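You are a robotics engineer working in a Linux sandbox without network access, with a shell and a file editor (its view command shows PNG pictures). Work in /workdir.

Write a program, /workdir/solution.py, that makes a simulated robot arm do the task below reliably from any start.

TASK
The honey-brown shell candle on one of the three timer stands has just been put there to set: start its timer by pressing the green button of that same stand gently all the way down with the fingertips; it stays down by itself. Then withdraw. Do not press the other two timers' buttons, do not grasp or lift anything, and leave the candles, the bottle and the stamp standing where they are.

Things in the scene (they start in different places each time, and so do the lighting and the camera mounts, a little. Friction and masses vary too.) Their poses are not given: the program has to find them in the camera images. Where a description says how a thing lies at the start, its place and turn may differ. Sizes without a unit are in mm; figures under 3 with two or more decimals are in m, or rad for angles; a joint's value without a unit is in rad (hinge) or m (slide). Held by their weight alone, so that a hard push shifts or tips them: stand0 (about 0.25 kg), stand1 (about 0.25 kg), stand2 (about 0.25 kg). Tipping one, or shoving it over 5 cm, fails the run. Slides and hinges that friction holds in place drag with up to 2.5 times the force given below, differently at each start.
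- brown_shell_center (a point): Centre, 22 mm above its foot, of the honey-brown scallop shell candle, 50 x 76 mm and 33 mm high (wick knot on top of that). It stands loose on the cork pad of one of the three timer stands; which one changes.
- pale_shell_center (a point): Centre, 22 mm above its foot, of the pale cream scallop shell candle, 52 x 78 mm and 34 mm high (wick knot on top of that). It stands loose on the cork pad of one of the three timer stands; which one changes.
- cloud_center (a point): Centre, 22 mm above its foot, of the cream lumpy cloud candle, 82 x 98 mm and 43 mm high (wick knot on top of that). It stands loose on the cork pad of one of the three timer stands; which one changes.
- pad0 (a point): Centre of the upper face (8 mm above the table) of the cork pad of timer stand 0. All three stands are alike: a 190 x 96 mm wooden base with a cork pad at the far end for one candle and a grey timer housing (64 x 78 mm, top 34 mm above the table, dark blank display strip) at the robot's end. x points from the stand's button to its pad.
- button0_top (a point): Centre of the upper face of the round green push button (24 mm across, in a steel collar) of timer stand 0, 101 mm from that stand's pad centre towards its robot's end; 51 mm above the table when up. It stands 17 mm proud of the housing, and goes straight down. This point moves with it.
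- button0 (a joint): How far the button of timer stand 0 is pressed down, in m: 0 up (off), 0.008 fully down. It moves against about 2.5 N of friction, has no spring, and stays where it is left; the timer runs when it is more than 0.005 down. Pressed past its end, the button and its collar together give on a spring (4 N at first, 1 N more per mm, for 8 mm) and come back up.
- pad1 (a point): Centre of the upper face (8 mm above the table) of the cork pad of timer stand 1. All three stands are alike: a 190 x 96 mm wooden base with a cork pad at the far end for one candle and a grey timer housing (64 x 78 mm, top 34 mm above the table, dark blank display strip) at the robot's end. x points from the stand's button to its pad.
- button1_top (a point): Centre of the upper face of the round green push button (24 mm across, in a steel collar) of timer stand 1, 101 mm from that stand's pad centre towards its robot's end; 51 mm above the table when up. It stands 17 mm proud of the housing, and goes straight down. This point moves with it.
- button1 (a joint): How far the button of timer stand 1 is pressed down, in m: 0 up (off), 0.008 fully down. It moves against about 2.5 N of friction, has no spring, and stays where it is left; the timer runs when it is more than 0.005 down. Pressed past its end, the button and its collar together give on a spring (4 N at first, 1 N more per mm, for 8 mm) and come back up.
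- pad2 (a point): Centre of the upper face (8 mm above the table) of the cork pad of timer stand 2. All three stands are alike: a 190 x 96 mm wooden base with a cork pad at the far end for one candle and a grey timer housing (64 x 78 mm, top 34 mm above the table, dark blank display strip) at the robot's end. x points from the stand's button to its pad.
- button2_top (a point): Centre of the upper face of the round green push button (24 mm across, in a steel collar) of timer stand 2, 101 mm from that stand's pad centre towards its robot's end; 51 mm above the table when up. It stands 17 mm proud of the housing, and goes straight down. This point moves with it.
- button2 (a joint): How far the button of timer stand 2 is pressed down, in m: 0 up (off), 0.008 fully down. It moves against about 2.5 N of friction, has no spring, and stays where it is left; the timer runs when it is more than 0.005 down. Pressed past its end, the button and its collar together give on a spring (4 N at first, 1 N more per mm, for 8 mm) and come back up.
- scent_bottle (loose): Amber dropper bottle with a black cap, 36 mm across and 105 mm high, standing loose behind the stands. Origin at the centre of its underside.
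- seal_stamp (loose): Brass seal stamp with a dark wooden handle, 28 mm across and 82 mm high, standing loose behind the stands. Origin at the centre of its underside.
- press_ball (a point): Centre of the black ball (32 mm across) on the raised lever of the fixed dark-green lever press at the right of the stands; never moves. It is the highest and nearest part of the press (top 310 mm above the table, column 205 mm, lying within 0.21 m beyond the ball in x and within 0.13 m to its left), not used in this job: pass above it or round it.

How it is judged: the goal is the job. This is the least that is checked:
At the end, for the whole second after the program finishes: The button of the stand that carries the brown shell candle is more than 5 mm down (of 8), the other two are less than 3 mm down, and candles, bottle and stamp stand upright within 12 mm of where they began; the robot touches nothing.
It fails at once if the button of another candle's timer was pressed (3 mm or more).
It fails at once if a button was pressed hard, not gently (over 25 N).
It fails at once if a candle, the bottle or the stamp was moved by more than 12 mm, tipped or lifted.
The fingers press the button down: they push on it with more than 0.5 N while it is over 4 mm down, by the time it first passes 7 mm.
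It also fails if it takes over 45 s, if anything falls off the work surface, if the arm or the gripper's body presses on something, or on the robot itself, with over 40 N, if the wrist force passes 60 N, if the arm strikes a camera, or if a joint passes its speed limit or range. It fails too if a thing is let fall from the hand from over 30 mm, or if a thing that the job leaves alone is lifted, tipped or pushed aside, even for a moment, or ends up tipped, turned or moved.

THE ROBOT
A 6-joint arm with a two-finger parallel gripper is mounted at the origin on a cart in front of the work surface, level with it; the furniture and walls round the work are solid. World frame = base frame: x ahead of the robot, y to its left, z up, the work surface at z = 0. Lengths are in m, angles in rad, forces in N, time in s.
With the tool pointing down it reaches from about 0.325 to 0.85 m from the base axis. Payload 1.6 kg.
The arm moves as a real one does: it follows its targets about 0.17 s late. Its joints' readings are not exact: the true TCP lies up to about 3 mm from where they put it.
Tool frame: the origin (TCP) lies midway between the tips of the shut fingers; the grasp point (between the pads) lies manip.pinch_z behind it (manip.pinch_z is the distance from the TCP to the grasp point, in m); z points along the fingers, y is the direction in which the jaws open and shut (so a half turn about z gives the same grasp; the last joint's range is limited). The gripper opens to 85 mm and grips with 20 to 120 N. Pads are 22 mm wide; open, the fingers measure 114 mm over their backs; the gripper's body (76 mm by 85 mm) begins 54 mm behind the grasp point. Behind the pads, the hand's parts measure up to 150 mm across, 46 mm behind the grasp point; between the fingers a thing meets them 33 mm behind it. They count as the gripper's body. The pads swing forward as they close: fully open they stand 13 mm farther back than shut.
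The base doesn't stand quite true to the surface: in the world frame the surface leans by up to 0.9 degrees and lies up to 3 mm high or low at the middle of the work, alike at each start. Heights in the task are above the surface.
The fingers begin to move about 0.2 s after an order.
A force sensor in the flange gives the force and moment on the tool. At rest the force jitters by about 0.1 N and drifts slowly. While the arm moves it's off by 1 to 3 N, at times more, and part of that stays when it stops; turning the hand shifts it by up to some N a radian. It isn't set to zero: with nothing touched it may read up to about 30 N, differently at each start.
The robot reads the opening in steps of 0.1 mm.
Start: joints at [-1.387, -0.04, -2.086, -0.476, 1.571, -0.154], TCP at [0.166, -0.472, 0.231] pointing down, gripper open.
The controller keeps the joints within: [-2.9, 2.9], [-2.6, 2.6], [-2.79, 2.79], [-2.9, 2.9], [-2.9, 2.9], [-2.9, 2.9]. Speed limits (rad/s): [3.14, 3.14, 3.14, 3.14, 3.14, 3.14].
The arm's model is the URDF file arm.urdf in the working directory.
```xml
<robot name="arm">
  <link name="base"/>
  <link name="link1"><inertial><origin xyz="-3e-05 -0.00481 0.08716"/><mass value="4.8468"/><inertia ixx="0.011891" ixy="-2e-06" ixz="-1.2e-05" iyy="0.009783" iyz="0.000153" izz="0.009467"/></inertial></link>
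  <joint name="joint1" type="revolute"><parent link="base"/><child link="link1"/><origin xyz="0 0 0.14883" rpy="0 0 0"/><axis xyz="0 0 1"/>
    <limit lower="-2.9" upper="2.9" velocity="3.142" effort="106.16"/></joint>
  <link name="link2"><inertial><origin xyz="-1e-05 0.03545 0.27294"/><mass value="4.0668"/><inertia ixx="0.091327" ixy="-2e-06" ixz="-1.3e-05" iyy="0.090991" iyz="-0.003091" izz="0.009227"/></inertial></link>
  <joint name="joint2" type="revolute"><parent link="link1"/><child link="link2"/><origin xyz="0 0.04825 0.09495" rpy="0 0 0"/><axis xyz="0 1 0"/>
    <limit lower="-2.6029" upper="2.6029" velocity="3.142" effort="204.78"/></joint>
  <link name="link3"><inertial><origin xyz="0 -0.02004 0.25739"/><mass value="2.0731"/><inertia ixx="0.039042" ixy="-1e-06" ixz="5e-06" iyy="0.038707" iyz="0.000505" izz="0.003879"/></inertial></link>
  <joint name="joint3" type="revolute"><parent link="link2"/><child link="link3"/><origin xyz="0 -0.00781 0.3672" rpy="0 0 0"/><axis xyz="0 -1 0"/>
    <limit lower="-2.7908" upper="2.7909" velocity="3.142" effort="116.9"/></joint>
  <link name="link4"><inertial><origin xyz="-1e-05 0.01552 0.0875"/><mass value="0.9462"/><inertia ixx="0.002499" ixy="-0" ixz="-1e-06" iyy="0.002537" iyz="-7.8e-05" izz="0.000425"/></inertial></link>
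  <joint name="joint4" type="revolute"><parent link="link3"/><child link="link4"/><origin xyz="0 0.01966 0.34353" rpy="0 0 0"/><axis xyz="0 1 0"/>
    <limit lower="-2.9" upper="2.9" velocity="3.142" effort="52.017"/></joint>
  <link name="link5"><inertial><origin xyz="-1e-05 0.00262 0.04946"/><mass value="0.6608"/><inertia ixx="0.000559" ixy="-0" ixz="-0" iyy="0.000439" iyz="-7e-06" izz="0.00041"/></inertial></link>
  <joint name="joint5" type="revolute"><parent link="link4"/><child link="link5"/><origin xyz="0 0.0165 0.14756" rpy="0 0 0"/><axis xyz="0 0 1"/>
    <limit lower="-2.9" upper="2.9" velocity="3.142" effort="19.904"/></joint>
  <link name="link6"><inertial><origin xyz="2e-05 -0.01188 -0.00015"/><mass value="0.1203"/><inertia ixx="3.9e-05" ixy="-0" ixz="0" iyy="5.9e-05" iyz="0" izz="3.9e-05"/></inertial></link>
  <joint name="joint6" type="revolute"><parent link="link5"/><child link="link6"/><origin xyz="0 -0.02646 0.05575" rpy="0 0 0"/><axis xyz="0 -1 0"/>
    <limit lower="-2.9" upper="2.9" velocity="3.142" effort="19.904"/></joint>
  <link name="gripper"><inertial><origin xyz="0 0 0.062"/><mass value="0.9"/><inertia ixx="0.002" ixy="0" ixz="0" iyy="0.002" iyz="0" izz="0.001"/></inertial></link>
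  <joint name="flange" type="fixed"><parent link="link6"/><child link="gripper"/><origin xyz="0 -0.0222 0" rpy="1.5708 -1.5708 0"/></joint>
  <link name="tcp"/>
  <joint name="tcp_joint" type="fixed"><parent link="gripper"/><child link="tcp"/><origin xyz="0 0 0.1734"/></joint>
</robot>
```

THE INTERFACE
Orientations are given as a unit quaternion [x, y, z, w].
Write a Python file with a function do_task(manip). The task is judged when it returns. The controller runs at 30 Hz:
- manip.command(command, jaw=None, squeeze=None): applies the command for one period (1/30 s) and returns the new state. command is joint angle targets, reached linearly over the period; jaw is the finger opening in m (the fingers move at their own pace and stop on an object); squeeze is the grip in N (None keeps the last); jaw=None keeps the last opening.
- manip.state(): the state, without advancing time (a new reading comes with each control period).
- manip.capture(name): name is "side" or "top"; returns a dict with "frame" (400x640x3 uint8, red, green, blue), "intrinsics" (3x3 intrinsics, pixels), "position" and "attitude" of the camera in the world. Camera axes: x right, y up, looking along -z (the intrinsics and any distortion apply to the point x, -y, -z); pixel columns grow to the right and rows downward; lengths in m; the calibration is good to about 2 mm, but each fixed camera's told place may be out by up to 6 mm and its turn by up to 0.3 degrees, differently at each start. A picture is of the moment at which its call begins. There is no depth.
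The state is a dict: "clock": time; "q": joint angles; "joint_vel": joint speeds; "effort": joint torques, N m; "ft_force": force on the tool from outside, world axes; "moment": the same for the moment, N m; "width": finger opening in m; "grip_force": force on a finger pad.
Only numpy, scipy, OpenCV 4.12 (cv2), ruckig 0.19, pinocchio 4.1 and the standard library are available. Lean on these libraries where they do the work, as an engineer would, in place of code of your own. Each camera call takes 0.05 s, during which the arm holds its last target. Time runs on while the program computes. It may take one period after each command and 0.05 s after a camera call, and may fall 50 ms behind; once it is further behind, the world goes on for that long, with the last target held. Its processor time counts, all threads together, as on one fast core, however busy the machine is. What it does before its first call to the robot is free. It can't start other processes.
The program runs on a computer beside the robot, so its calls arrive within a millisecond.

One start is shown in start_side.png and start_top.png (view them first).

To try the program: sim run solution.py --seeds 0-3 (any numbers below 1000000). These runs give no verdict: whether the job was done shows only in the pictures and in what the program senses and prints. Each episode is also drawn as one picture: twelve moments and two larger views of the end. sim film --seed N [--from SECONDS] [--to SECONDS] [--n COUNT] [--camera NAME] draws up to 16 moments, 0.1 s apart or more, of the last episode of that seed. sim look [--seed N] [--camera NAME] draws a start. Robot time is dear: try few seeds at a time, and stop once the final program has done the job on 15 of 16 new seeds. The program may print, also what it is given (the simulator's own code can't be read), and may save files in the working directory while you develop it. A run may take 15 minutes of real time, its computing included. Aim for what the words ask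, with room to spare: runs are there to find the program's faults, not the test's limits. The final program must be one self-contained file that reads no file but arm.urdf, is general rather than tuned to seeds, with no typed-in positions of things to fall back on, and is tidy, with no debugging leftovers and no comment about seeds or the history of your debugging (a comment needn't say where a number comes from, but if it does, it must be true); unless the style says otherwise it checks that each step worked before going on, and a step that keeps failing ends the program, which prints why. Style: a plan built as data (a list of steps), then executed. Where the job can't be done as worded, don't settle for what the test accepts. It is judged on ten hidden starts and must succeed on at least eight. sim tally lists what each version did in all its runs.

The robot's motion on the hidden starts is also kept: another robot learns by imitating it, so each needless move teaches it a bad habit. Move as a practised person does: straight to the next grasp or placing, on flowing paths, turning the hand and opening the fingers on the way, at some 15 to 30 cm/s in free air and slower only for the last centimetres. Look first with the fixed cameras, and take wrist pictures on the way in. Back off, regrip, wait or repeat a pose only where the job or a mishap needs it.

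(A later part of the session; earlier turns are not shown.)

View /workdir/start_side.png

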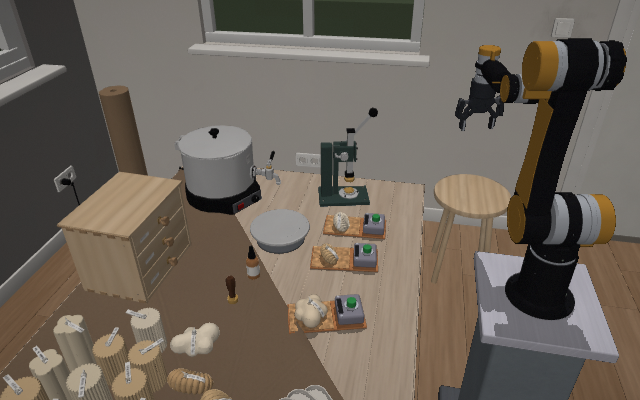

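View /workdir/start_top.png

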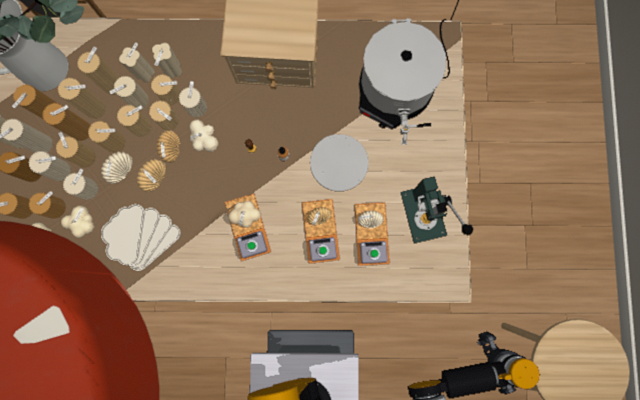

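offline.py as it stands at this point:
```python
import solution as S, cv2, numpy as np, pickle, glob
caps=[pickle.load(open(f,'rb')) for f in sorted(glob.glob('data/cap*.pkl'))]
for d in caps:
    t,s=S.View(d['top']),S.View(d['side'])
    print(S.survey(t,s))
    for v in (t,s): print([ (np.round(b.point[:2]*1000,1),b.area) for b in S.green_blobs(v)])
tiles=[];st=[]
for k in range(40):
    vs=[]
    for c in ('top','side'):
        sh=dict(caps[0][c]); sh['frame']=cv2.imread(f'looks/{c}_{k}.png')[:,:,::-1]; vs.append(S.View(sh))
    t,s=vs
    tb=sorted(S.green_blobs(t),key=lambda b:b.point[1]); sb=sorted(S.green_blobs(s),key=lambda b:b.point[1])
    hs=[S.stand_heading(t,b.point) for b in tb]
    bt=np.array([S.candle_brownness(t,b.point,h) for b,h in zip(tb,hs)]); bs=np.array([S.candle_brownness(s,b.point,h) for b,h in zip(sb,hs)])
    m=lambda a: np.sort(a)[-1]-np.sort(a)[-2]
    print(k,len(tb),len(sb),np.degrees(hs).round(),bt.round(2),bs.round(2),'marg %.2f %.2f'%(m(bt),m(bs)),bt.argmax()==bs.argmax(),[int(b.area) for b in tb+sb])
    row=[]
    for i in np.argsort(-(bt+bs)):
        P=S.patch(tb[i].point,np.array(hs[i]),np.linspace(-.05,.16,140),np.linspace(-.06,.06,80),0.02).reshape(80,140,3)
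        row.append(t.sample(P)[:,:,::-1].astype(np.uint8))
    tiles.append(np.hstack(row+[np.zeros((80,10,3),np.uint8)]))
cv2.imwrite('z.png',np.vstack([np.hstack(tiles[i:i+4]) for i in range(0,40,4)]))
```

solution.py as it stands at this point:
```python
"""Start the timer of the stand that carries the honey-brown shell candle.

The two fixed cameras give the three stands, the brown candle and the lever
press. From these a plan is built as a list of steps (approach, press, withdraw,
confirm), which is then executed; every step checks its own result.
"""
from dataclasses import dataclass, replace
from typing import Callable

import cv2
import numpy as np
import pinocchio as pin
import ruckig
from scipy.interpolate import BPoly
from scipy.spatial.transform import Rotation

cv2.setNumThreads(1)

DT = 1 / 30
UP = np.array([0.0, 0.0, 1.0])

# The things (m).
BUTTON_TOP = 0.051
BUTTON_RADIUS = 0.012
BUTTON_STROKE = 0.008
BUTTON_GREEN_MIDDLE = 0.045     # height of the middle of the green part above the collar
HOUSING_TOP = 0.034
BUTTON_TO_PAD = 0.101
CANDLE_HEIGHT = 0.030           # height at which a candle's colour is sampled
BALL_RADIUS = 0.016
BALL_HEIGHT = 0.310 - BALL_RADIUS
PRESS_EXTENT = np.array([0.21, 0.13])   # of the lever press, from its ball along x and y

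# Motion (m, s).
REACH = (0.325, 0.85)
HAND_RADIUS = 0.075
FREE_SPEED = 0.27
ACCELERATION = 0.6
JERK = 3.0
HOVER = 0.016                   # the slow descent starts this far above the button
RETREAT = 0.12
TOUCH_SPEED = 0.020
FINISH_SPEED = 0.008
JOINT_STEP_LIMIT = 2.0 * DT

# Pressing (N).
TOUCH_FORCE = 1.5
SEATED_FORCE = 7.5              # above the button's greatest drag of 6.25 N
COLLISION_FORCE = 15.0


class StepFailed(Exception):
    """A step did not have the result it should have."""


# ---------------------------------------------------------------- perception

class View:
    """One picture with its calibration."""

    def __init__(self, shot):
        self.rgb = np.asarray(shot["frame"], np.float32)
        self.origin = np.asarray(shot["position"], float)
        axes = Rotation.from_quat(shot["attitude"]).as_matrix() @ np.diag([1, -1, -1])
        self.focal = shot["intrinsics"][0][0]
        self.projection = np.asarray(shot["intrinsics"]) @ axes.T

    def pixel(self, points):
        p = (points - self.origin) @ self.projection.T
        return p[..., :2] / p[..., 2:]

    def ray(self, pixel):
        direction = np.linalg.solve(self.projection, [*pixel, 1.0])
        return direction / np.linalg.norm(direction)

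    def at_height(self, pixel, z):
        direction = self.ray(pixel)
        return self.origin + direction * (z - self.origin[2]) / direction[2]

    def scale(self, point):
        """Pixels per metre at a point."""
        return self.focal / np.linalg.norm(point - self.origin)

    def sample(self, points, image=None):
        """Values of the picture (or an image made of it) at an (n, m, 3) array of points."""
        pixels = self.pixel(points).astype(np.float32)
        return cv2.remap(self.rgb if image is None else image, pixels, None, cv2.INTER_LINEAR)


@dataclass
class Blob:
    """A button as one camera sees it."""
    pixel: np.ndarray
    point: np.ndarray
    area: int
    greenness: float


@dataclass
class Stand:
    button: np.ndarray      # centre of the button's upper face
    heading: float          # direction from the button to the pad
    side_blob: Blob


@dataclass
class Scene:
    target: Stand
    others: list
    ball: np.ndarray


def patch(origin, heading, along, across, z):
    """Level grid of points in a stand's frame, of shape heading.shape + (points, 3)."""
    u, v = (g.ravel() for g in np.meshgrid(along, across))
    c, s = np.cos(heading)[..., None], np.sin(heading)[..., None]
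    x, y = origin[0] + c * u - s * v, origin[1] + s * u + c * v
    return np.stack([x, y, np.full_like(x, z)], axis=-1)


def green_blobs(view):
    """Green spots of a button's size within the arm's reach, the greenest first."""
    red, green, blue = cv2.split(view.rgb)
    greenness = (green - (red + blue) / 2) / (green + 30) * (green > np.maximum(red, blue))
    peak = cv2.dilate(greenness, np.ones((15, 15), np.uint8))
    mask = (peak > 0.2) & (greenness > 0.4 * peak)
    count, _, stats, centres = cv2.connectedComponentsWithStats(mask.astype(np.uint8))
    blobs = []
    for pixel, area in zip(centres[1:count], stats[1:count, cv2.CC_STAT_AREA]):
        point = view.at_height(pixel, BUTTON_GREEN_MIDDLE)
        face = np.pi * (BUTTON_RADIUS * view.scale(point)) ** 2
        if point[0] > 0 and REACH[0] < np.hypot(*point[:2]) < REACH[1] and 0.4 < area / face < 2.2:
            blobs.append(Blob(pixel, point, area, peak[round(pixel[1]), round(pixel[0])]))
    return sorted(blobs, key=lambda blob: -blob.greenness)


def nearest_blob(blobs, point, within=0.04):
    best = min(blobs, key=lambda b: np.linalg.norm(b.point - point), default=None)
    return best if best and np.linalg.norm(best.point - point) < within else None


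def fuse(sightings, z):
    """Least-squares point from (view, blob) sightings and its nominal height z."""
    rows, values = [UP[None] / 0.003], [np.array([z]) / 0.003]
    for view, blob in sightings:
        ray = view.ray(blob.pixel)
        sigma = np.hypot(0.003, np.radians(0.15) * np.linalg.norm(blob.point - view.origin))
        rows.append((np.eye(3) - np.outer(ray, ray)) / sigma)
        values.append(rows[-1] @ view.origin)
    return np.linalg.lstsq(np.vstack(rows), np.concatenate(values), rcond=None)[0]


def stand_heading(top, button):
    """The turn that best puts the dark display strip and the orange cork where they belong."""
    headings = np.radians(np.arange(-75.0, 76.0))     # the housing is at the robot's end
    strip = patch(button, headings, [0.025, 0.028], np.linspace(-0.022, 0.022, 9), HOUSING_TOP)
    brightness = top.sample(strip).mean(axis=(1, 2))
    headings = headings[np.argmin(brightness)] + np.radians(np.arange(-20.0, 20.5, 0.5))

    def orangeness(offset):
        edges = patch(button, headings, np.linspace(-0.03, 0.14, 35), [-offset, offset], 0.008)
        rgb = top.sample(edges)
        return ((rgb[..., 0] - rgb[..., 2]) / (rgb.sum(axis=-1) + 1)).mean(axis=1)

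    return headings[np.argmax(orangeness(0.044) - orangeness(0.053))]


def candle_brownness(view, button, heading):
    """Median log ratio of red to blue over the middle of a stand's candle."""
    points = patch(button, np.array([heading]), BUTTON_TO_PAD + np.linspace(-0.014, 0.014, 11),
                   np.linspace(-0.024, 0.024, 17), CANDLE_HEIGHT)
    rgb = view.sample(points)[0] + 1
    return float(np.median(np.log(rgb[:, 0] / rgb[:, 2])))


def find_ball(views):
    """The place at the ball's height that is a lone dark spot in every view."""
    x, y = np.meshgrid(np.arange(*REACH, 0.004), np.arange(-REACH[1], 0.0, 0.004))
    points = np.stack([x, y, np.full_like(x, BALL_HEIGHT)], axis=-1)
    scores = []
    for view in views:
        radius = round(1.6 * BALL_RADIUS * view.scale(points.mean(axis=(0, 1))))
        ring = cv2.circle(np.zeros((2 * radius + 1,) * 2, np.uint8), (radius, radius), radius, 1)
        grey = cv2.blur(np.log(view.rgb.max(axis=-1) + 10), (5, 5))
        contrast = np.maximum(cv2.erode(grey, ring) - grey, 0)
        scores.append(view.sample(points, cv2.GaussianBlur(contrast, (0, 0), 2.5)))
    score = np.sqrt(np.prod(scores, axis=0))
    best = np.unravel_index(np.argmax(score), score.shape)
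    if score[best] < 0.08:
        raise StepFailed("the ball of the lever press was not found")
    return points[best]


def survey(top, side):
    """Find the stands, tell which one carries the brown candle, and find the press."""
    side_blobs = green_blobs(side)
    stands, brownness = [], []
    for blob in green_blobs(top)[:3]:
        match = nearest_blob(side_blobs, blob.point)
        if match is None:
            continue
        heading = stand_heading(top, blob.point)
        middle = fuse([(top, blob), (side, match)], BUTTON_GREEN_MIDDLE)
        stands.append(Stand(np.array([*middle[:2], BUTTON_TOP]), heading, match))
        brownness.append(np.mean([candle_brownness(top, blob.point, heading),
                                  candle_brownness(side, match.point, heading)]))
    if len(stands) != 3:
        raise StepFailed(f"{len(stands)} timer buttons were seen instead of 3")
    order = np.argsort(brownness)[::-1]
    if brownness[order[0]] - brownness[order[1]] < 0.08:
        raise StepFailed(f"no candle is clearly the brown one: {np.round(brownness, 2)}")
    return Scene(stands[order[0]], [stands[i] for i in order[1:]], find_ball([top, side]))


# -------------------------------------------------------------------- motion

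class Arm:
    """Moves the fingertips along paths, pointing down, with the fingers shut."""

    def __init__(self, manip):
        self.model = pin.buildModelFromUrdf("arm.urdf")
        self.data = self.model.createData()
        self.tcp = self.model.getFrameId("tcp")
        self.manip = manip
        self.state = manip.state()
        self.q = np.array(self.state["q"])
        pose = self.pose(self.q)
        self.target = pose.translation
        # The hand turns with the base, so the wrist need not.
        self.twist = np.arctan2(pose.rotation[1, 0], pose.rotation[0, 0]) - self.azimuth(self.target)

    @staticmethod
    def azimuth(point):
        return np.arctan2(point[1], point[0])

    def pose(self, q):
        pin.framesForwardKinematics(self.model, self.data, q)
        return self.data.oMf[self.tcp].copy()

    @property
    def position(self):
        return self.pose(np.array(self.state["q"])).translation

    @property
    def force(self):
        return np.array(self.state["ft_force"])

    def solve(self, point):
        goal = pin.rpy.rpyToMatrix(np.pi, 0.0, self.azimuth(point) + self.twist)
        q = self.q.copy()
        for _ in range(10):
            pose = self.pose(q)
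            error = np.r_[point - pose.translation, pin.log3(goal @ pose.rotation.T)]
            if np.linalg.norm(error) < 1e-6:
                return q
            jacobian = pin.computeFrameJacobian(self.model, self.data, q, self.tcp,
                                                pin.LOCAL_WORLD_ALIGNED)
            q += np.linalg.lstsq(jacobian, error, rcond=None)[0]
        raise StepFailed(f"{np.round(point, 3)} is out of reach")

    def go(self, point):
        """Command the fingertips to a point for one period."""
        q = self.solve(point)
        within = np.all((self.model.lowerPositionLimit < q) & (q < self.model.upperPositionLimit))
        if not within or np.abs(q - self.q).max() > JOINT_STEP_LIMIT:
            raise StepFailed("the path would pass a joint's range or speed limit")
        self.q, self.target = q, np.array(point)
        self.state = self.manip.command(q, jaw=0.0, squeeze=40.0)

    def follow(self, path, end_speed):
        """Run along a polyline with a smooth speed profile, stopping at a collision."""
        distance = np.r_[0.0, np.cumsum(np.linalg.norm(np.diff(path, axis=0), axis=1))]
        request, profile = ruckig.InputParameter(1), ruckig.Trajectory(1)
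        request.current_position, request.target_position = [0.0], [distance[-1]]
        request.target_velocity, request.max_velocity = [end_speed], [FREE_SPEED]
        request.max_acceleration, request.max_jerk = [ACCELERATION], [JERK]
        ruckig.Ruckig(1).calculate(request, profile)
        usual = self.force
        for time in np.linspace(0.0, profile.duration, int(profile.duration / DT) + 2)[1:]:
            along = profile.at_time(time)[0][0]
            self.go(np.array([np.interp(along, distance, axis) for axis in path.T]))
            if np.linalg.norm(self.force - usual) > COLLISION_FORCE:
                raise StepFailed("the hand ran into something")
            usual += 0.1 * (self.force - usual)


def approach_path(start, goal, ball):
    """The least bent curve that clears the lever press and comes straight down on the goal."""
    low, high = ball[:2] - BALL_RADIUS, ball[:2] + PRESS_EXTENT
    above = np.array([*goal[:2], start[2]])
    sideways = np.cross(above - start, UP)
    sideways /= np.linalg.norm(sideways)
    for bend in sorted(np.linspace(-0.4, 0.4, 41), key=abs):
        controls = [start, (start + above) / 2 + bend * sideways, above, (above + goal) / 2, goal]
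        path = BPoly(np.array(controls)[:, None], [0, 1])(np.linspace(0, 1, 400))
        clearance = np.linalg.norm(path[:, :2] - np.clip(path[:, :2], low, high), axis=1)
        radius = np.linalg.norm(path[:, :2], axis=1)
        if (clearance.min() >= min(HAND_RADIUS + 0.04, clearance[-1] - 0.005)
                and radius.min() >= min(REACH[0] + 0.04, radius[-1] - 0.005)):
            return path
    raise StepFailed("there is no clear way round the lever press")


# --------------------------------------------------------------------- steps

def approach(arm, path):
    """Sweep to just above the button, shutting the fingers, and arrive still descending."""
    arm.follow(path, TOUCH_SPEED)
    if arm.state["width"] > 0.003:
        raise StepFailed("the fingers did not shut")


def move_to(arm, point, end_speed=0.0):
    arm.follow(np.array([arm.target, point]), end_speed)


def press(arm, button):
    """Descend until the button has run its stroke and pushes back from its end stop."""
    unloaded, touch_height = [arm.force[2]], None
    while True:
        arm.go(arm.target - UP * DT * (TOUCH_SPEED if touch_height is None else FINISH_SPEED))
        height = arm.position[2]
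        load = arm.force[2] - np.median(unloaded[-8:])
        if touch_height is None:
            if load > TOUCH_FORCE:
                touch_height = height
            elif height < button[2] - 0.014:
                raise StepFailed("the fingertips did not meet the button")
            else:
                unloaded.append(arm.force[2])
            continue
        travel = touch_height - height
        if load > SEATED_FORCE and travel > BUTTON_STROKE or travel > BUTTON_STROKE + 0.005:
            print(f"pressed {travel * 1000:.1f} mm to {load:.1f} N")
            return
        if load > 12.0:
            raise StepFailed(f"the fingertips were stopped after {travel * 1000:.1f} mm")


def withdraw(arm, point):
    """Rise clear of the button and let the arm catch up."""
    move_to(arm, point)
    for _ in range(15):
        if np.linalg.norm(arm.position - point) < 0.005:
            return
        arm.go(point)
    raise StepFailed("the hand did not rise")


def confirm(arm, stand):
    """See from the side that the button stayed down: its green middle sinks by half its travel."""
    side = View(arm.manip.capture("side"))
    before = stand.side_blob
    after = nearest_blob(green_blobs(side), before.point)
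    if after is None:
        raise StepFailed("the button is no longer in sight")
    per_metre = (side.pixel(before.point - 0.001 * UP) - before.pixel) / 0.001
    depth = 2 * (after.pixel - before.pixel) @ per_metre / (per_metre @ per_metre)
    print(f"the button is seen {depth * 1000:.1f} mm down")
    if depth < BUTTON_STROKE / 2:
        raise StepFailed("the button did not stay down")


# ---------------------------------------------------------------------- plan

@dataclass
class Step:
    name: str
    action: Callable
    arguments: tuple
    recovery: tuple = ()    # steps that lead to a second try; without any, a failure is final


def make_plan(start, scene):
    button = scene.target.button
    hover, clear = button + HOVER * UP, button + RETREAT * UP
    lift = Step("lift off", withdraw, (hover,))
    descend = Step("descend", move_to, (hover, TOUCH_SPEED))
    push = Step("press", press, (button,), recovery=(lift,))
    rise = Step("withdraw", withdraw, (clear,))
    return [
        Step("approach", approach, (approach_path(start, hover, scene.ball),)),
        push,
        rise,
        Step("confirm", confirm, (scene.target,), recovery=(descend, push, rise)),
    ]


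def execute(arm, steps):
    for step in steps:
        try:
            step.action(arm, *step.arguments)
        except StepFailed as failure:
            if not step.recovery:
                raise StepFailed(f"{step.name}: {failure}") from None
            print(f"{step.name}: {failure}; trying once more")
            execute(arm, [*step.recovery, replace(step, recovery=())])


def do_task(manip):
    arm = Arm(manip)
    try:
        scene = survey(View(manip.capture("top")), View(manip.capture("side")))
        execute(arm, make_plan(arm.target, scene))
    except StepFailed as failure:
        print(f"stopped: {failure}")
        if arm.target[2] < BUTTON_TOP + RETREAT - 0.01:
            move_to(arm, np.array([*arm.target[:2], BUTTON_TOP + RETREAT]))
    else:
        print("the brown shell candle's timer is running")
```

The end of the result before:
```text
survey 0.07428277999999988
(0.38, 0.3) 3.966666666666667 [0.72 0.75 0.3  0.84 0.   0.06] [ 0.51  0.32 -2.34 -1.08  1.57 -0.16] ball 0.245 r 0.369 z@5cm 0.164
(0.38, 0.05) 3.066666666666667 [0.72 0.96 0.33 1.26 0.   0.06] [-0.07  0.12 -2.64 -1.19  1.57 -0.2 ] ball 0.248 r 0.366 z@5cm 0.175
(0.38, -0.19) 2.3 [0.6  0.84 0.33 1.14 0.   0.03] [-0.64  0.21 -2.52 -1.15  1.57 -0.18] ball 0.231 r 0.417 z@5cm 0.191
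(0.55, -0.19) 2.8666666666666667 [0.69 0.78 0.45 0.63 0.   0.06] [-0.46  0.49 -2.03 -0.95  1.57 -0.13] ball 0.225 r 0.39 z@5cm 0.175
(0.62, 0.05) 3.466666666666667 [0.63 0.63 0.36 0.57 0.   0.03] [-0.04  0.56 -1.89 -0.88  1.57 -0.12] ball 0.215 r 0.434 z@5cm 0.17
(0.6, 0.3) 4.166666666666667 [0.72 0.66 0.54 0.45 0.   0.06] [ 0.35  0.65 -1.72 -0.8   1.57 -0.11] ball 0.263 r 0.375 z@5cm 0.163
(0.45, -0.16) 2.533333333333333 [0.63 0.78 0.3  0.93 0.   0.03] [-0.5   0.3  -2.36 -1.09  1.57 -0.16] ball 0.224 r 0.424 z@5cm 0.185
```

```bash
cd /workdir; cat solution.py wrap.txt > dev.py; sim run dev.py --seeds 0-2
cat > ana.py <<'E'
import solution as S, numpy as np, pickle, glob, sys, os, cv2
class M:
    def state(s): return {'q':np.zeros(6)}
a=S.Arm(M())
fs=sorted(glob.glob('data/run*.pkl'),key=os.path.getmtime)[-int(sys.argv[1]):]
img=np.full((300*((len(fs)+2)//3),1500,3),255,np.uint8)
for k,f in enumerate(fs):
    L=pickle.load(open(f,'rb')); st=L['states']
    P=np.array([a.pose(np.array(s['q'])).translation for s in st]); C=np.array([a.pose(q).translation for q in L['cmd']])
    F=np.array([s['ft_force'] for s in st]); Mo=np.array([s['moment'] for s in st]); T=np.array([s['clock'] for s in st])
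    i0=np.argmax(P[:,2]<0.064); i1=P[:,2].argmin()
    dF=F[i1-3:i1+1].mean(0)-F[i0:i0+4].mean(0); dM=Mo[i1-3:i1+1].mean(0)-Mo[i0:i0+4].mean(0)
    h=-0.1734
    print(f,'T %.1f'%T[-1],'maxdt %.3f'%np.diff(T).max(),'xy',P[i1].round(4),'dF',dF.round(1),'contact mm',(np.array([(h*dF[0]-dM[1]),(dM[0]+h*dF[1])])/dF[2]*1000).round(1))
    if len(sys.argv)>2 and k==0:
        for i in range(i0-14,i1+20): print('%.2f'%T[i],(C[i,2]*1000).round(1),(P[i]*1000).round(1),(F[i]-F[i0]).round(2))
    ox,oy=k%3*500,k//3*300
    for n in range(0,13,2): cv2.line(img,(ox,oy+260-n*20),(ox+490,oy+260-n*20),(220,220,220))
    for z in range(30,76,5): x=int(ox+(75-z)*10); cv2.line(img,(x,oy),(x,oy+280),(220,220,220)); cv2.putText(img,str(z),(x,oy+295),0,.4,(0,0,0))
    sel=P[:,2]<.075
    cv2.polylines(img,[np.c_[ox+(0.075-P[sel,2])*1e4,oy+260-(F[sel,2]-F[i0,2])*20].astype(np.int32)],False,(200,0,0))
cv2.imwrite('z.png',img)
E
python3 ana.py 3 v
```

View /workdir/z.png

```text
seed 0: ran (8.44 s, 0.06 s of it while the program computed)
  peaks (forces smoothed over 0.04 s; joint_speed as a share of its limit): {'wrist_N': 8.45, 'joint_speed': 0.25}
  printed:
    pressed 11.5 mm to 7.5 N
    the button is seen 7.6 mm down
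    the brown shell candle's timer is running
    data/run_0.370757.pkl
seed 1: ran (8.52 s)
  peaks (forces smoothed over 0.04 s; joint_speed as a share of its limit): {'wrist_N': 8.26, 'joint_speed': 0.24}
  printed:
    pressed 11.6 mm to 7.6 N
    the button is seen 6.2 mm down
    the brown shell candle's timer is running
    data/run_0.370473.pkl
seed 2: ran (7.98 s)
  peaks (forces smoothed over 0.04 s; joint_speed as a share of its limit): {'wrist_N': 8.72, 'joint_speed': 0.25}
  printed:
    pressed 12.1 mm to 8.0 N
    the button is seen 7.9 mm down
    the brown shell candle's timer is running
    data/run_0.357135.pkl
seed 0 drawn, picture: /workdir/pics/film_5_0.png
seed 1 drawn, picture: /workdir/pics/film_5_1.png
seed 2 drawn, picture: /workdir/pics/film_5_2.png
3 run
data/run_0.370757.pkl T 7.1 maxdt 0.033 xy [0.4051 0.2754 0.046 ] dF [-2.4 -0.5  8.3] contact mm [-21.   -4.5]
3.89 70.8 [403.8 275.5  87.5] [0.9  0.51 0.07]
3.92 69.5 [403.7 275.8  83.5] [-0.57  0.81  0.32]
3.96 68.5 [403.6 276.1  80.1] [0.13 0.67 0.71]
3.99 67.7 [403.6 276.3  77.3] [-0.06  1.15  1.73]
4.03 67.0 [403.6 276.4  75. ] [0.33 1.36 0.88]
4.06 66.3 [403.7 276.4  73.1] [0.49 0.48 1.61]
4.09 65.7 [403.8 276.4  71.6] [0.58 0.39 0.95]
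4.12 65.0 [403.8 276.5  70.3] [ 0.88 -0.95  0.97]
4.16 64.3 [403.8 276.5  69.1] [ 0.6  -0.29  1.07]
4.19 63.7 [403.9 276.4  68.1] [0.44 0.01 0.95]
4.22 63.0 [403.9 276.3  67.2] [ 1.32 -0.29  1.41]
4.26 62.3 [403.9 276.3  66.3] [ 1.44 -0.6   1.31]
4.29 61.7 [404.  276.2  65.5] [0.4  0.31 0.85]
4.33 61.0 [404.  276.   64.7] [-0.39  0.37  0.42]
4.36 60.3 [404.1 275.9  63.9] [0. 0. 0.]
4.39 59.7 [404.1 275.8  63.2] [-0.24  0.38  0.64]
4.42 59.0 [404.2 275.6  62.4] [0.16 0.58 0.86]
4.46 58.3 [404.2 275.5  61.7] [1.1  0.23 1.18]
4.49 57.7 [404.3 275.4  61. ] [0.68 0.48 1.38]
4.53 57.0 [404.3 275.3  60.3] [0.55 0.34 1.7 ]
4.56 56.3 [404.4 275.2  59.6] [0.8  0.84 0.9 ]
4.59 55.7 [404.4 275.1  58.9] [0.53 0.25 0.94]
4.62 55.0 [404.5 275.2  58.3] [-1.97 -0.48  5.18]
4.66 54.7 [404.7 275.2  57.8] [-1.79 -0.42  5.47]
4.69 54.5 [404.8 275.2  57.3] [-2.04 -0.18  6.3 ]
4.72 54.2 [404.8 275.2  56.7] [-1.86  0.26  6.68]
4.76 53.9 [404.8 275.2  56.2] [-1.72 -0.21  6.19]
4.79 53.7 [404.8 275.2  55.8] [-2.33  0.03  6.27]
4.83 53.4 [404.8 275.2  55.4] [-1.98  0.2   6.26]
4.86 53.1 [404.8 275.2  55.1] [-1.93 -0.28  6.29]
4.89 52.9 [404.8 275.2  54.7] [-1.83  0.3   6.36]
4.92 52.6 [404.8 275.2  54.4] [-1.81  0.41  6.4 ]
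4.96 52.3 [404.8 275.2  54.1] [-2.16  0.41  6.2 ]
4.99 52.1 [404.8 275.2  53.9] [-1.84 -0.01  6.47]
5.03 51.8 [404.8 275.3  53.6] [-2.26  0.19  6.34]
5.06 51.5 [404.8 275.2  53.3] [-1.69 -0.1   6.38]
5.09 51.3 [404.8 275.2  53. ] [-2.01  0.14  6.46]
5.12 51.0 [404.8 275.2  52.8] [-2.6  -0.1   6.43]
5.16 50.7 [404.8 275.2  52.5] [-2.83 -0.41  6.38]
5.19 50.5 [404.9 275.3  52.3] [-2.52 -0.8   7.2 ]
5.22 50.2 [404.8 275.3  52. ] [-1.96 -0.29  7.24]
5.26 49.9 [404.9 275.3  51.7] [-2.01 -0.51  7.22]
5.29 49.7 [404.8 275.2  51.4] [-1.9  -0.14  6.97]
5.33 49.4 [404.9 275.3  51.2] [-1.79  0.34  5.95]
5.36 49.1 [404.8 275.3  50.9] [-2.    0.47  7.02]
5.39 48.9 [404.8 275.2  50.6] [-1.92  0.61  6.72]
5.42 48.6 [404.9 275.3  50.4] [-1.98 -0.03  6.73]
5.46 48.3 [404.9 275.2  50.1] [-2.13 -0.32  6.87]
5.49 48.1 [404.9 275.3  49.9] [-1.61 -0.21  6.95]
5.53 47.8 [404.8 275.2  49.6] [-1.72 -0.4   6.82]
5.56 47.5 [404.9 275.2  49.3] [-1.68  0.15  6.86]
5.59 47.3 [404.9 275.3  49.1] [-2.49  0.26  6.66]
5.62 47.0 [404.8 275.2  48.8] [-2.15  0.54  6.52]
5.66 46.7 [404.9 275.3  48.5] [-1.63  0.2   6.65]
5.69 46.5 [404.9 275.3  48.3] [-2.03 -0.3   7.01]
5.72 46.2 [404.9 275.3  48. ] [-1.26 -0.58  7.53]
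5.76 45.9 [404.9 275.3  47.8] [-1.75 -0.18  7.46]
5.79 45.7 [404.9 275.3  47.5] [-1.77 -0.42  7.91]
5.83 45.4 [405.  275.3  47.3] [-2.17 -0.12  7.74]
5.86 45.1 [405.  275.3  47.1] [-1.8   0.13  8.12]
5.89 44.9 [405.  275.3  46.8] [-1.96 -0.53  8.45]
5.92 44.9 [405.  275.3  46.6] [-1.76 -0.59  8.82]
5.96 45.0 [405.  275.3  46.4] [-2.02 -0.68  8.65]
5.99 45.3 [405.1 275.3  46.2] [-1.99 -0.    8.95]
6.03 46.0 [405.1 275.3  46.1] [-2.25 -0.06  9.07]
6.06 47.0 [405.1 275.4  46. ] [-2.3  -0.23  9.09]
6.09 48.6 [405.1 275.3  46.1] [-2.16 -0.21  8.71]
6.12 50.8 [405.  275.3  46.1] [-1.73  0.28  8.2 ]
6.16 53.6 [405.  275.3  46.6] [-0.13  1.69  7.8 ]
6.19 57.0 [404.9 275.2  47.5] [2.52 1.82 6.67]
6.22 61.1 [404.7 275.   48.7] [2.08 0.17 5.1 ]
6.26 65.8 [404.3 274.7  50.2] [1.59 0.66 3.25]
6.29 71.2 [403.6 274.3  51.9] [-0.05 -0.26  0.29]
6.33 77.1 [402.9 273.9  54.4] [-0.44 -0.16  0.33]
6.36 83.4 [402.7 273.9  57.8] [ 0.34 -0.48 -0.18]
6.39 90.2 [402.7 273.9  62.1] [ 0.4  -0.55 -0.66]
6.42 97.2 [402.8 273.9  66.9] [-0.76  0.45 -0.65]
6.46 104.3 [402.9 274.   72.3] [ 0.03  0.06 -0.47]
6.49 111.5 [403.1 274.   78.2] [-0.85  0.18 -1.02]
6.53 118.7 [403.2 274.1  84.4] [-0.28 -1.41 -0.47]
6.56 125.7 [403.3 274.2  91. ] [-1.58 -1.42 -0.38]
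6.59 132.4 [403.5 274.2  97.7] [-0.02 -0.59 -0.41]
6.62 138.8 [403.6 274.3 104.6] [-0.19  0.09  0.65]
6.66 144.7 [403.7 274.3 111.5] [2.21 0.89 0.43]
6.69 150.1 [403.8 274.4 118.3] [2.94 0.41 0.9 ]
data/run_0.357135.pkl T 6.6 maxdt 0.033 xy [0.4876 0.098  0.044 ] dF [-1.9  1.3  7.9] contact mm [-4.4 10.6]
data/run_0.370473.pkl T 7.2 maxdt 0.033 xy [0.5401 0.2703 0.0446] dF [-1.9  1.1  8. ] contact mm [-7.  -2.8]
```

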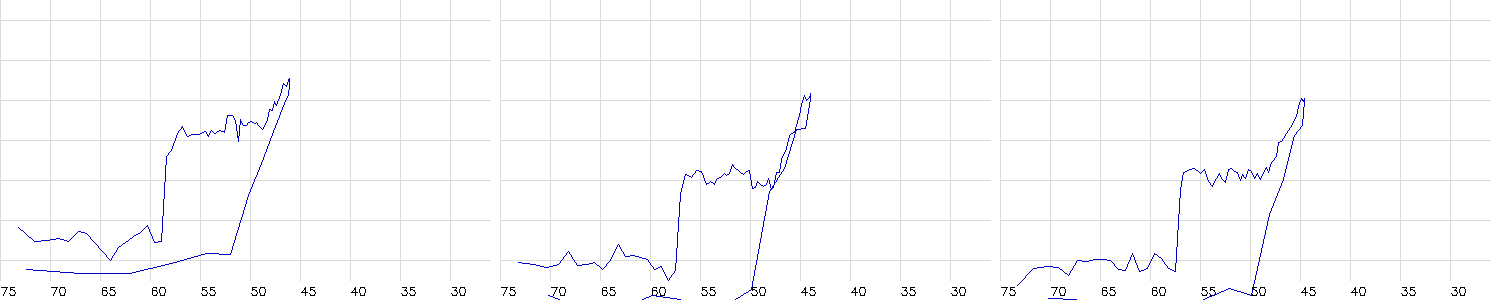

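View /workdir/pics/film_5_0.png

```bash
cd /workdir; for s in 0 1 2; do sim film --seed $s --from 4.0 --to 5.8 --n 2 --camera side; done; python3 -c "
import cv2,glob
for f in sorted(glob.glob('pics/*')): print(f,cv2.imread(f).shape)"
```

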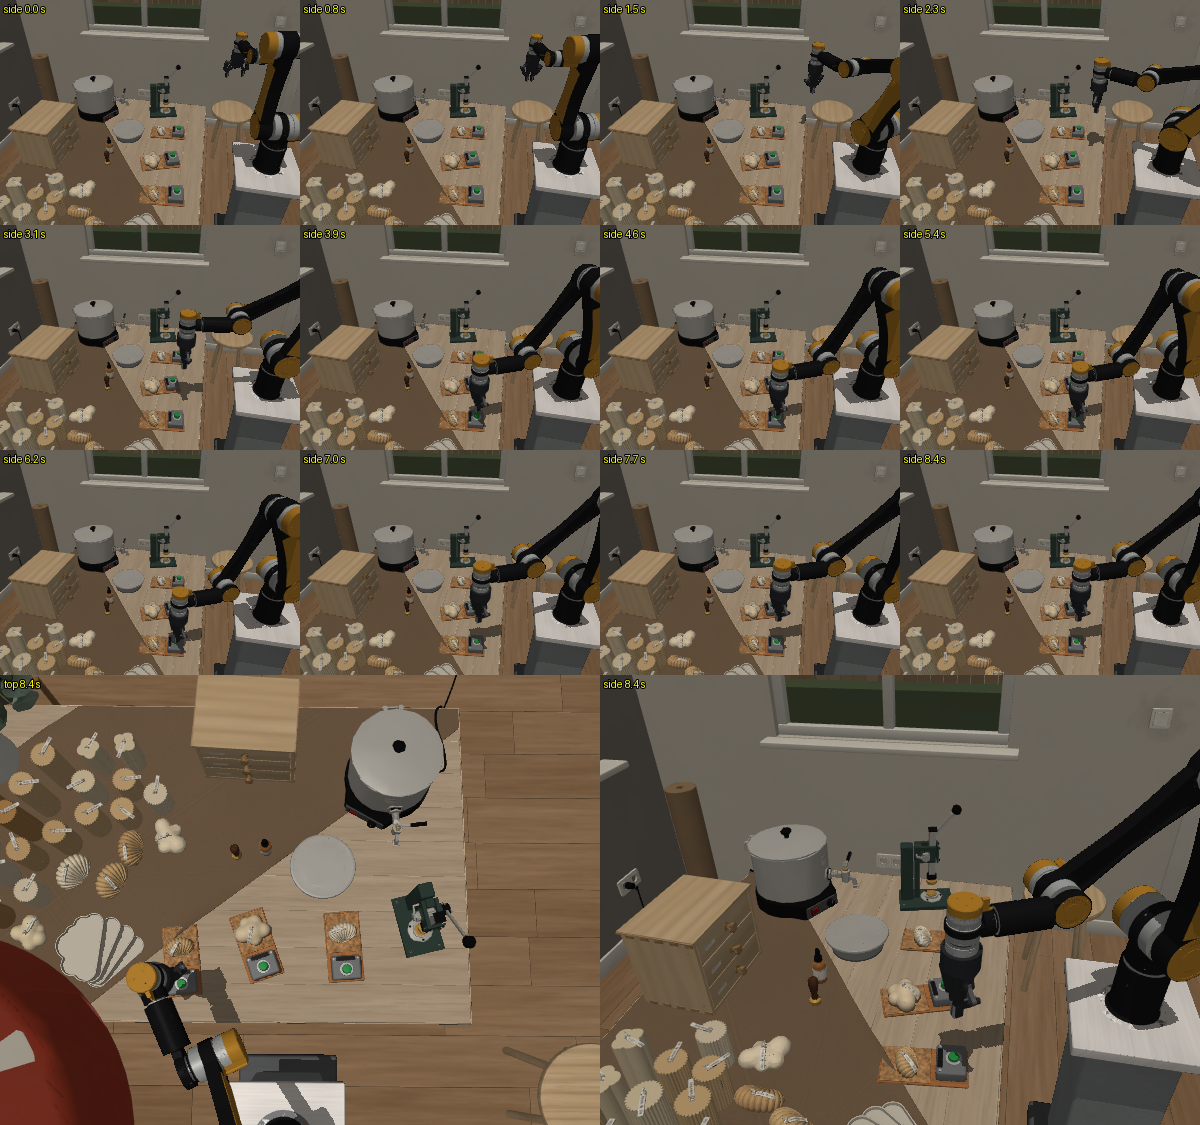

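```text
picture: /workdir/pics/part_0_0.png
picture: /workdir/pics/part_1_1.png
picture: /workdir/pics/part_2_2.png
pics/film_5_0.png (1125, 1200, 3)
pics/film_5_1.png (1125, 1200, 3)
pics/film_5_2.png (1125, 1200, 3)
pics/look_1.png (400, 640, 3)
pics/look_2.png (400, 640, 3)
pics/look_3.png (400, 640, 3)
pics/part_0_0.png (450, 1200, 3)
pics/part_1_1.png (450, 1200, 3)
pics/part_2_2.png (450, 1200, 3)
```

```bash
cd /workdir; python3 -c "
import cv2,numpy as np
t=[cv2.resize(cv2.imread(f'pics/part_{s}_{s}.png')[250:440,600+240:600+400],None,fx=4,fy=4,interpolation=cv2.INTER_CUBIC) for s in range(3)]
cv2.imwrite('z.png',(255*(np.hstack(t)/255)**.65).astype(np.uint8))"
```

View /workdir/z.png

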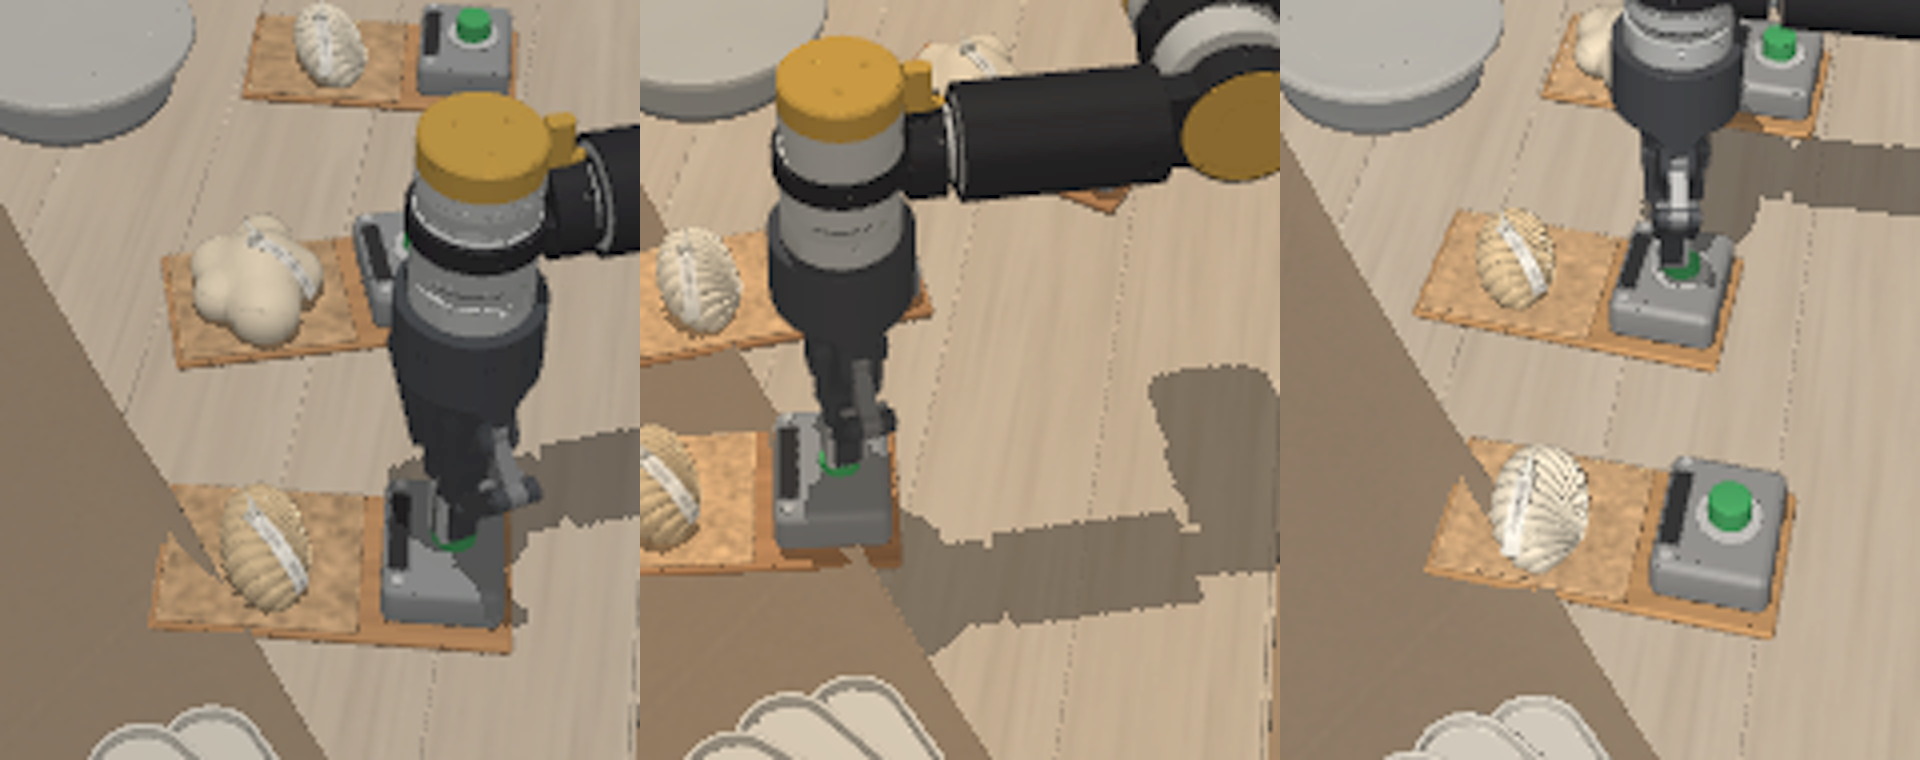

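```bash
cd /workdir; python3 - <<'E'
s=open('solution.py').read()
a=s.index('def press('); b=s.index('def withdraw')
s=s[:a]+'''def press(arm, button):
    """Descend until the button has run its stroke and pushes back from its end stop."""
    readings, unloaded = [arm.force[2]], [arm.force[2]]
    touch_height = None
    while arm.position[2] > button[2] - MAX_DEPTH:
        arm.go(arm.target - UP * DT * (TOUCH_SPEED if touch_height is None else PRESS_SPEED))
        readings.append(arm.force[2])
        load = np.mean(readings[-2:]) - np.median(unloaded)
        if load < (TOUCH_FORCE if touch_height is None else TOUCH_FORCE / 2):
            touch_height = None
            unloaded.append(readings[-1])
            continue
        if touch_height is None:
            touch_height = arm.position[2]
        travel = touch_height - arm.position[2]
        if load > MAX_PRESS_FORCE or (load > SEATED_FORCE and travel > BUTTON_STROKE + 0.002):
            if travel < BUTTON_STROKE / 2:
                raise StepFailed(f"the fingertips were stopped after {travel * 1000:.1f} mm")
            print(f"pressed {travel * 1000:.1f} mm to {load:.1f} N")
            return
    raise StepFailed("the button's end stop was not felt")


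'''+s[b:]
s=s.replace("FINISH_SPEED = 0.008","PRESS_SPEED = 0.010")
s=s.replace("HOVER = 0.016                   # the slow descent starts this far above the button\n","HOVER = 0.018                   # the slow descent starts this far above the button\nMAX_DEPTH = 0.020               # and is given up this far below its top\n")
s=s.replace("SEATED_FORCE = 7.5              # above the button's greatest drag of 6.25 N\n","SEATED_FORCE = 7.0              # above the button's greatest drag of 6.25 N\nMAX_PRESS_FORCE = 10.0\n")
s=s.replace("    area: int\n","").replace("Blob(pixel, point, area, peak","Blob(pixel, point, peak")
s=s.replace("    others: list\n","").replace("Scene(stands[order[0]], [stands[i] for i in order[1:]], find","Scene(stands[order[0]], find")
s=s.replace("    heading: float          # direction from the button to the pad\n","").replace("BUTTON_TOP]), heading, match)","BUTTON_TOP]), match)")
s=s.replace("    side_blob: Blob\n","    side_blob: Blob         # how the side camera saw the button before the press\n")
open('solution.py','w').write(s)
E
sed -i 's/S.green_blobs(t),key/S.green_blobs(t)[:3],key/; s/,\[int(b.area) for b in tb+sb\]//; s/,b.area)/,)/' offline.py; python3 offline.py | tail -40; sim run solution.py --seeds 100-107
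```

```text
0 3 3 [ 4. 20.  6.] [0.27 0.32 0.63] [0.21 0.28 0.5 ] marg 0.31 0.23 True
1 3 3 [-18.  26.  15.] [0.41 0.35 0.71] [0.36 0.29 0.58] marg 0.29 0.22 True
2 3 3 [-2. -3. -1.] [0.33 0.65 0.3 ] [0.28 0.5  0.22] marg 0.33 0.22 True
3 3 3 [12. 13.  4.] [0.26 0.6  0.32] [0.22 0.5  0.28] marg 0.28 0.21 True
4 3 3 [-18. -24. -17.] [0.6  0.21 0.22] [0.5  0.23 0.24] marg 0.38 0.26 True
5 3 3 [-8. -4. -4.] [0.64 0.23 0.26] [0.51 0.24 0.22] marg 0.38 0.27 True
6 3 3 [ 6. 17.  7.] [0.24 0.57 0.22] [0.2  0.43 0.18] marg 0.33 0.23 True
7 3 3 [ 9. 20.  7.] [0.62 0.34 0.27] [0.45 0.2  0.19] marg 0.29 0.25 True
8 3 3 [11. -1. 12.] [0.68 0.29 0.26] [0.52 0.29 0.28] marg 0.38 0.23 True
9 3 3 [-13.   4.   2.] [0.64 0.3  0.28] [0.48 0.23 0.24] marg 0.34 0.24 True
10 3 3 [ 4. 30.  0.] [0.61 0.31 0.36] [0.5  0.3  0.35] marg 0.25 0.15 True
11 3 3 [ 6. -9.  7.] [0.27 0.32 0.62] [0.22 0.29 0.47] marg 0.30 0.18 True
12 3 3 [-31.  -5. -22.] [0.3  0.25 0.62] [0.22 0.2  0.49] marg 0.32 0.27 True
13 3 3 [-20. -16.  -7.] [0.32 0.26 0.59] [0.25 0.2  0.49] marg 0.27 0.24 True
14 3 3 [-13.   3. -19.] [0.65 0.34 0.3 ] [0.55 0.32 0.27] marg 0.31 0.22 True
15 3 3 [-9.  7. -3.] [0.22 0.24 0.59] [0.23 0.22 0.52] marg 0.35 0.29 True
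16 3 3 [ 2.  4. -6.] [0.24 0.62 0.26] [0.23 0.51 0.26] marg 0.36 0.25 True
17 3 3 [  0. -13. -19.] [0.69 0.45 0.38] [0.63 0.41 0.35] marg 0.23 0.22 True
18 3 3 [-12. -21.  -3.] [0.3  0.37 0.66] [0.26 0.32 0.53] marg 0.29 0.22 True
19 3 3 [ 1. -8.  2.] [0.61 0.29 0.36] [0.48 0.24 0.3 ] marg 0.25 0.18 True
20 3 3 [18. 12. 27.] [0.35 0.28 0.63] [0.27 0.2  0.49] marg 0.29 0.21 True
21 3 3 [-22. -10.   7.] [0.32 0.26 0.59] [0.22 0.2  0.46] marg 0.27 0.25 True
22 3 3 [  5. -24. -12.] [0.22 0.64 0.26] [0.22 0.54 0.25] marg 0.38 0.29 True
23 3 3 [0. 2. 4.] [0.34 0.4  0.69] [0.32 0.39 0.61] marg 0.29 0.22 True
24 3 3 [ 2. -8. -1.] [0.17 0.55 0.18] [0.14 0.44 0.16] marg 0.37 0.29 True
25 3 3 [-18.  19. -30.] [0.6  0.3  0.33] [0.51 0.27 0.32] marg 0.27 0.19 True
26 3 3 [ 3. 11. -2.] [0.3  0.59 0.24] [0.26 0.48 0.2 ] marg 0.28 0.22 True
27 3 3 [12.  8.  0.] [0.28 0.65 0.35] [0.21 0.47 0.27] marg 0.30 0.19 True
28 3 3 [ -3. -20.  -1.] [0.22 0.28 0.59] [0.17 0.23 0.46] marg 0.31 0.23 True
29 3 3 [2. 5. 9.] [0.38 0.67 0.32] [0.32 0.51 0.27] marg 0.29 0.19 True
30 3 3 [-10.   1.  -1.] [0.32 0.57 0.25] [0.25 0.45 0.19] marg 0.26 0.20 True
31 3 3 [  3. -15.   0.] [0.28 0.32 0.65] [0.25 0.26 0.53] marg 0.33 0.28 True
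32 3 3 [-6. 24. 27.] [0.53 0.12 0.18] [0.43 0.15 0.18] marg 0.35 0.24 True
33 3 3 [ 0. -8.  4.] [0.56 0.16 0.2 ] [0.4  0.17 0.22] marg 0.36 0.17 True
34 3 3 [-2.  3.  4.] [0.32 0.36 0.68] [0.26 0.32 0.56] marg 0.31 0.24 True
35 3 3 [12. -4. 12.] [0.6  0.29 0.36] [0.51 0.26 0.33] marg 0.23 0.17 True
36 3 3 [15. 12.  4.] [0.31 0.65 0.3 ] [0.28 0.5  0.27] marg 0.34 0.22 True
37 3 3 [ 3. -1. 12.] [0.64 0.31 0.26] [0.48 0.27 0.23] marg 0.33 0.21 True
38 3 3 [24.  5. 13.] [0.59 0.25 0.31] [0.42 0.22 0.2 ] marg 0.28 0.20 True
39 3 3 [ 10. -29.   9.] [0.23 0.62 0.28] [0.23 0.51 0.27] marg 0.34 0.23 True
seed 100: ran (7.25 s)
  peaks (forces smoothed over 0.04 s; joint_speed as a share of its limit): {'wrist_N': 9.1, 'joint_speed': 0.3}
  printed:
    pressed 12.2 mm to 7.3 N
    the button is seen 7.5 mm down
    the brown shell candle's timer is running
seed 101: ran (7.88 s)
  peaks (forces smoothed over 0.04 s; joint_speed as a share of its limit): {'wrist_N': 7.65, 'joint_speed': 0.24}
  printed:
    pressed 10.5 mm to 7.1 N
    the button is seen 7.9 mm down
    the brown shell candle's timer is running
seed 102: ran (7.48 s)
  peaks (forces smoothed over 0.04 s; joint_speed as a share of its limit): {'wrist_N': 7.89, 'joint_speed': 0.26}
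  printed:
    pressed 10.8 mm to 7.0 N
    the button is seen 8.0 mm down
    the brown shell candle's timer is running
seed 103: ran (7.85 s)
  peaks (forces smoothed over 0.04 s; joint_speed as a share of its limit): {'wrist_N': 8.72, 'joint_speed': 0.29}
  printed:
    pressed 10.9 mm to 7.4 N
    the button is seen 8.3 mm down
    the brown shell candle's timer is running
seed 104: ran (8.35 s)
  peaks (forces smoothed over 0.04 s; joint_speed as a share of its limit): {'wrist_N': 8.05, 'joint_speed': 0.24}
  printed:
    pressed 11.2 mm to 7.1 N
    the button is seen 8.8 mm down
    the brown shell candle's timer is running
seed 105: ran (7.1 s, 0.05 s of it while the program computed)
  peaks (forces smoothed over 0.04 s; joint_speed as a share of its limit): {'wrist_N': 8.93, 'joint_speed': 0.33}
  printed:
    pressed 11.8 mm to 7.4 N
    the button is seen 9.9 mm down
    the brown shell candle's timer is running
seed 106: ran (6.98 s)
  peaks (forces smoothed over 0.04 s; joint_speed as a share of its limit): {'wrist_N': 7.64, 'joint_speed': 0.27}
  printed:
    pressed 10.8 mm to 7.1 N
    the button is seen 9.5 mm down
    the brown shell candle's timer is running
seed 107: ran (7.55 s)
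  peaks (forces smoothed over 0.04 s; joint_speed as a share of its limit): {'wrist_N': 8.65, 'joint_speed': 0.27}
  printed:
    pressed 11.7 mm to 7.3 N
    the button is seen 8.3 mm down
    the brown shell candle's timer is running
seed 100 drawn, picture: /workdir/pics/film_13_100.png
seed 101 drawn, picture: /workdir/pics/film_13_101.png
seed 102 drawn, picture: /workdir/pics/film_13_102.png
seed 103 drawn, picture: /workdir/pics/film_13_103.png
seed 104 drawn, picture: /workdir/pics/film_13_104.png
seed 105 drawn, picture: /workdir/pics/film_13_105.png
seed 106 drawn, picture: /workdir/pics/film_13_106.png
seed 107 drawn, picture: /workdir/pics/film_13_107.png
8 run
```

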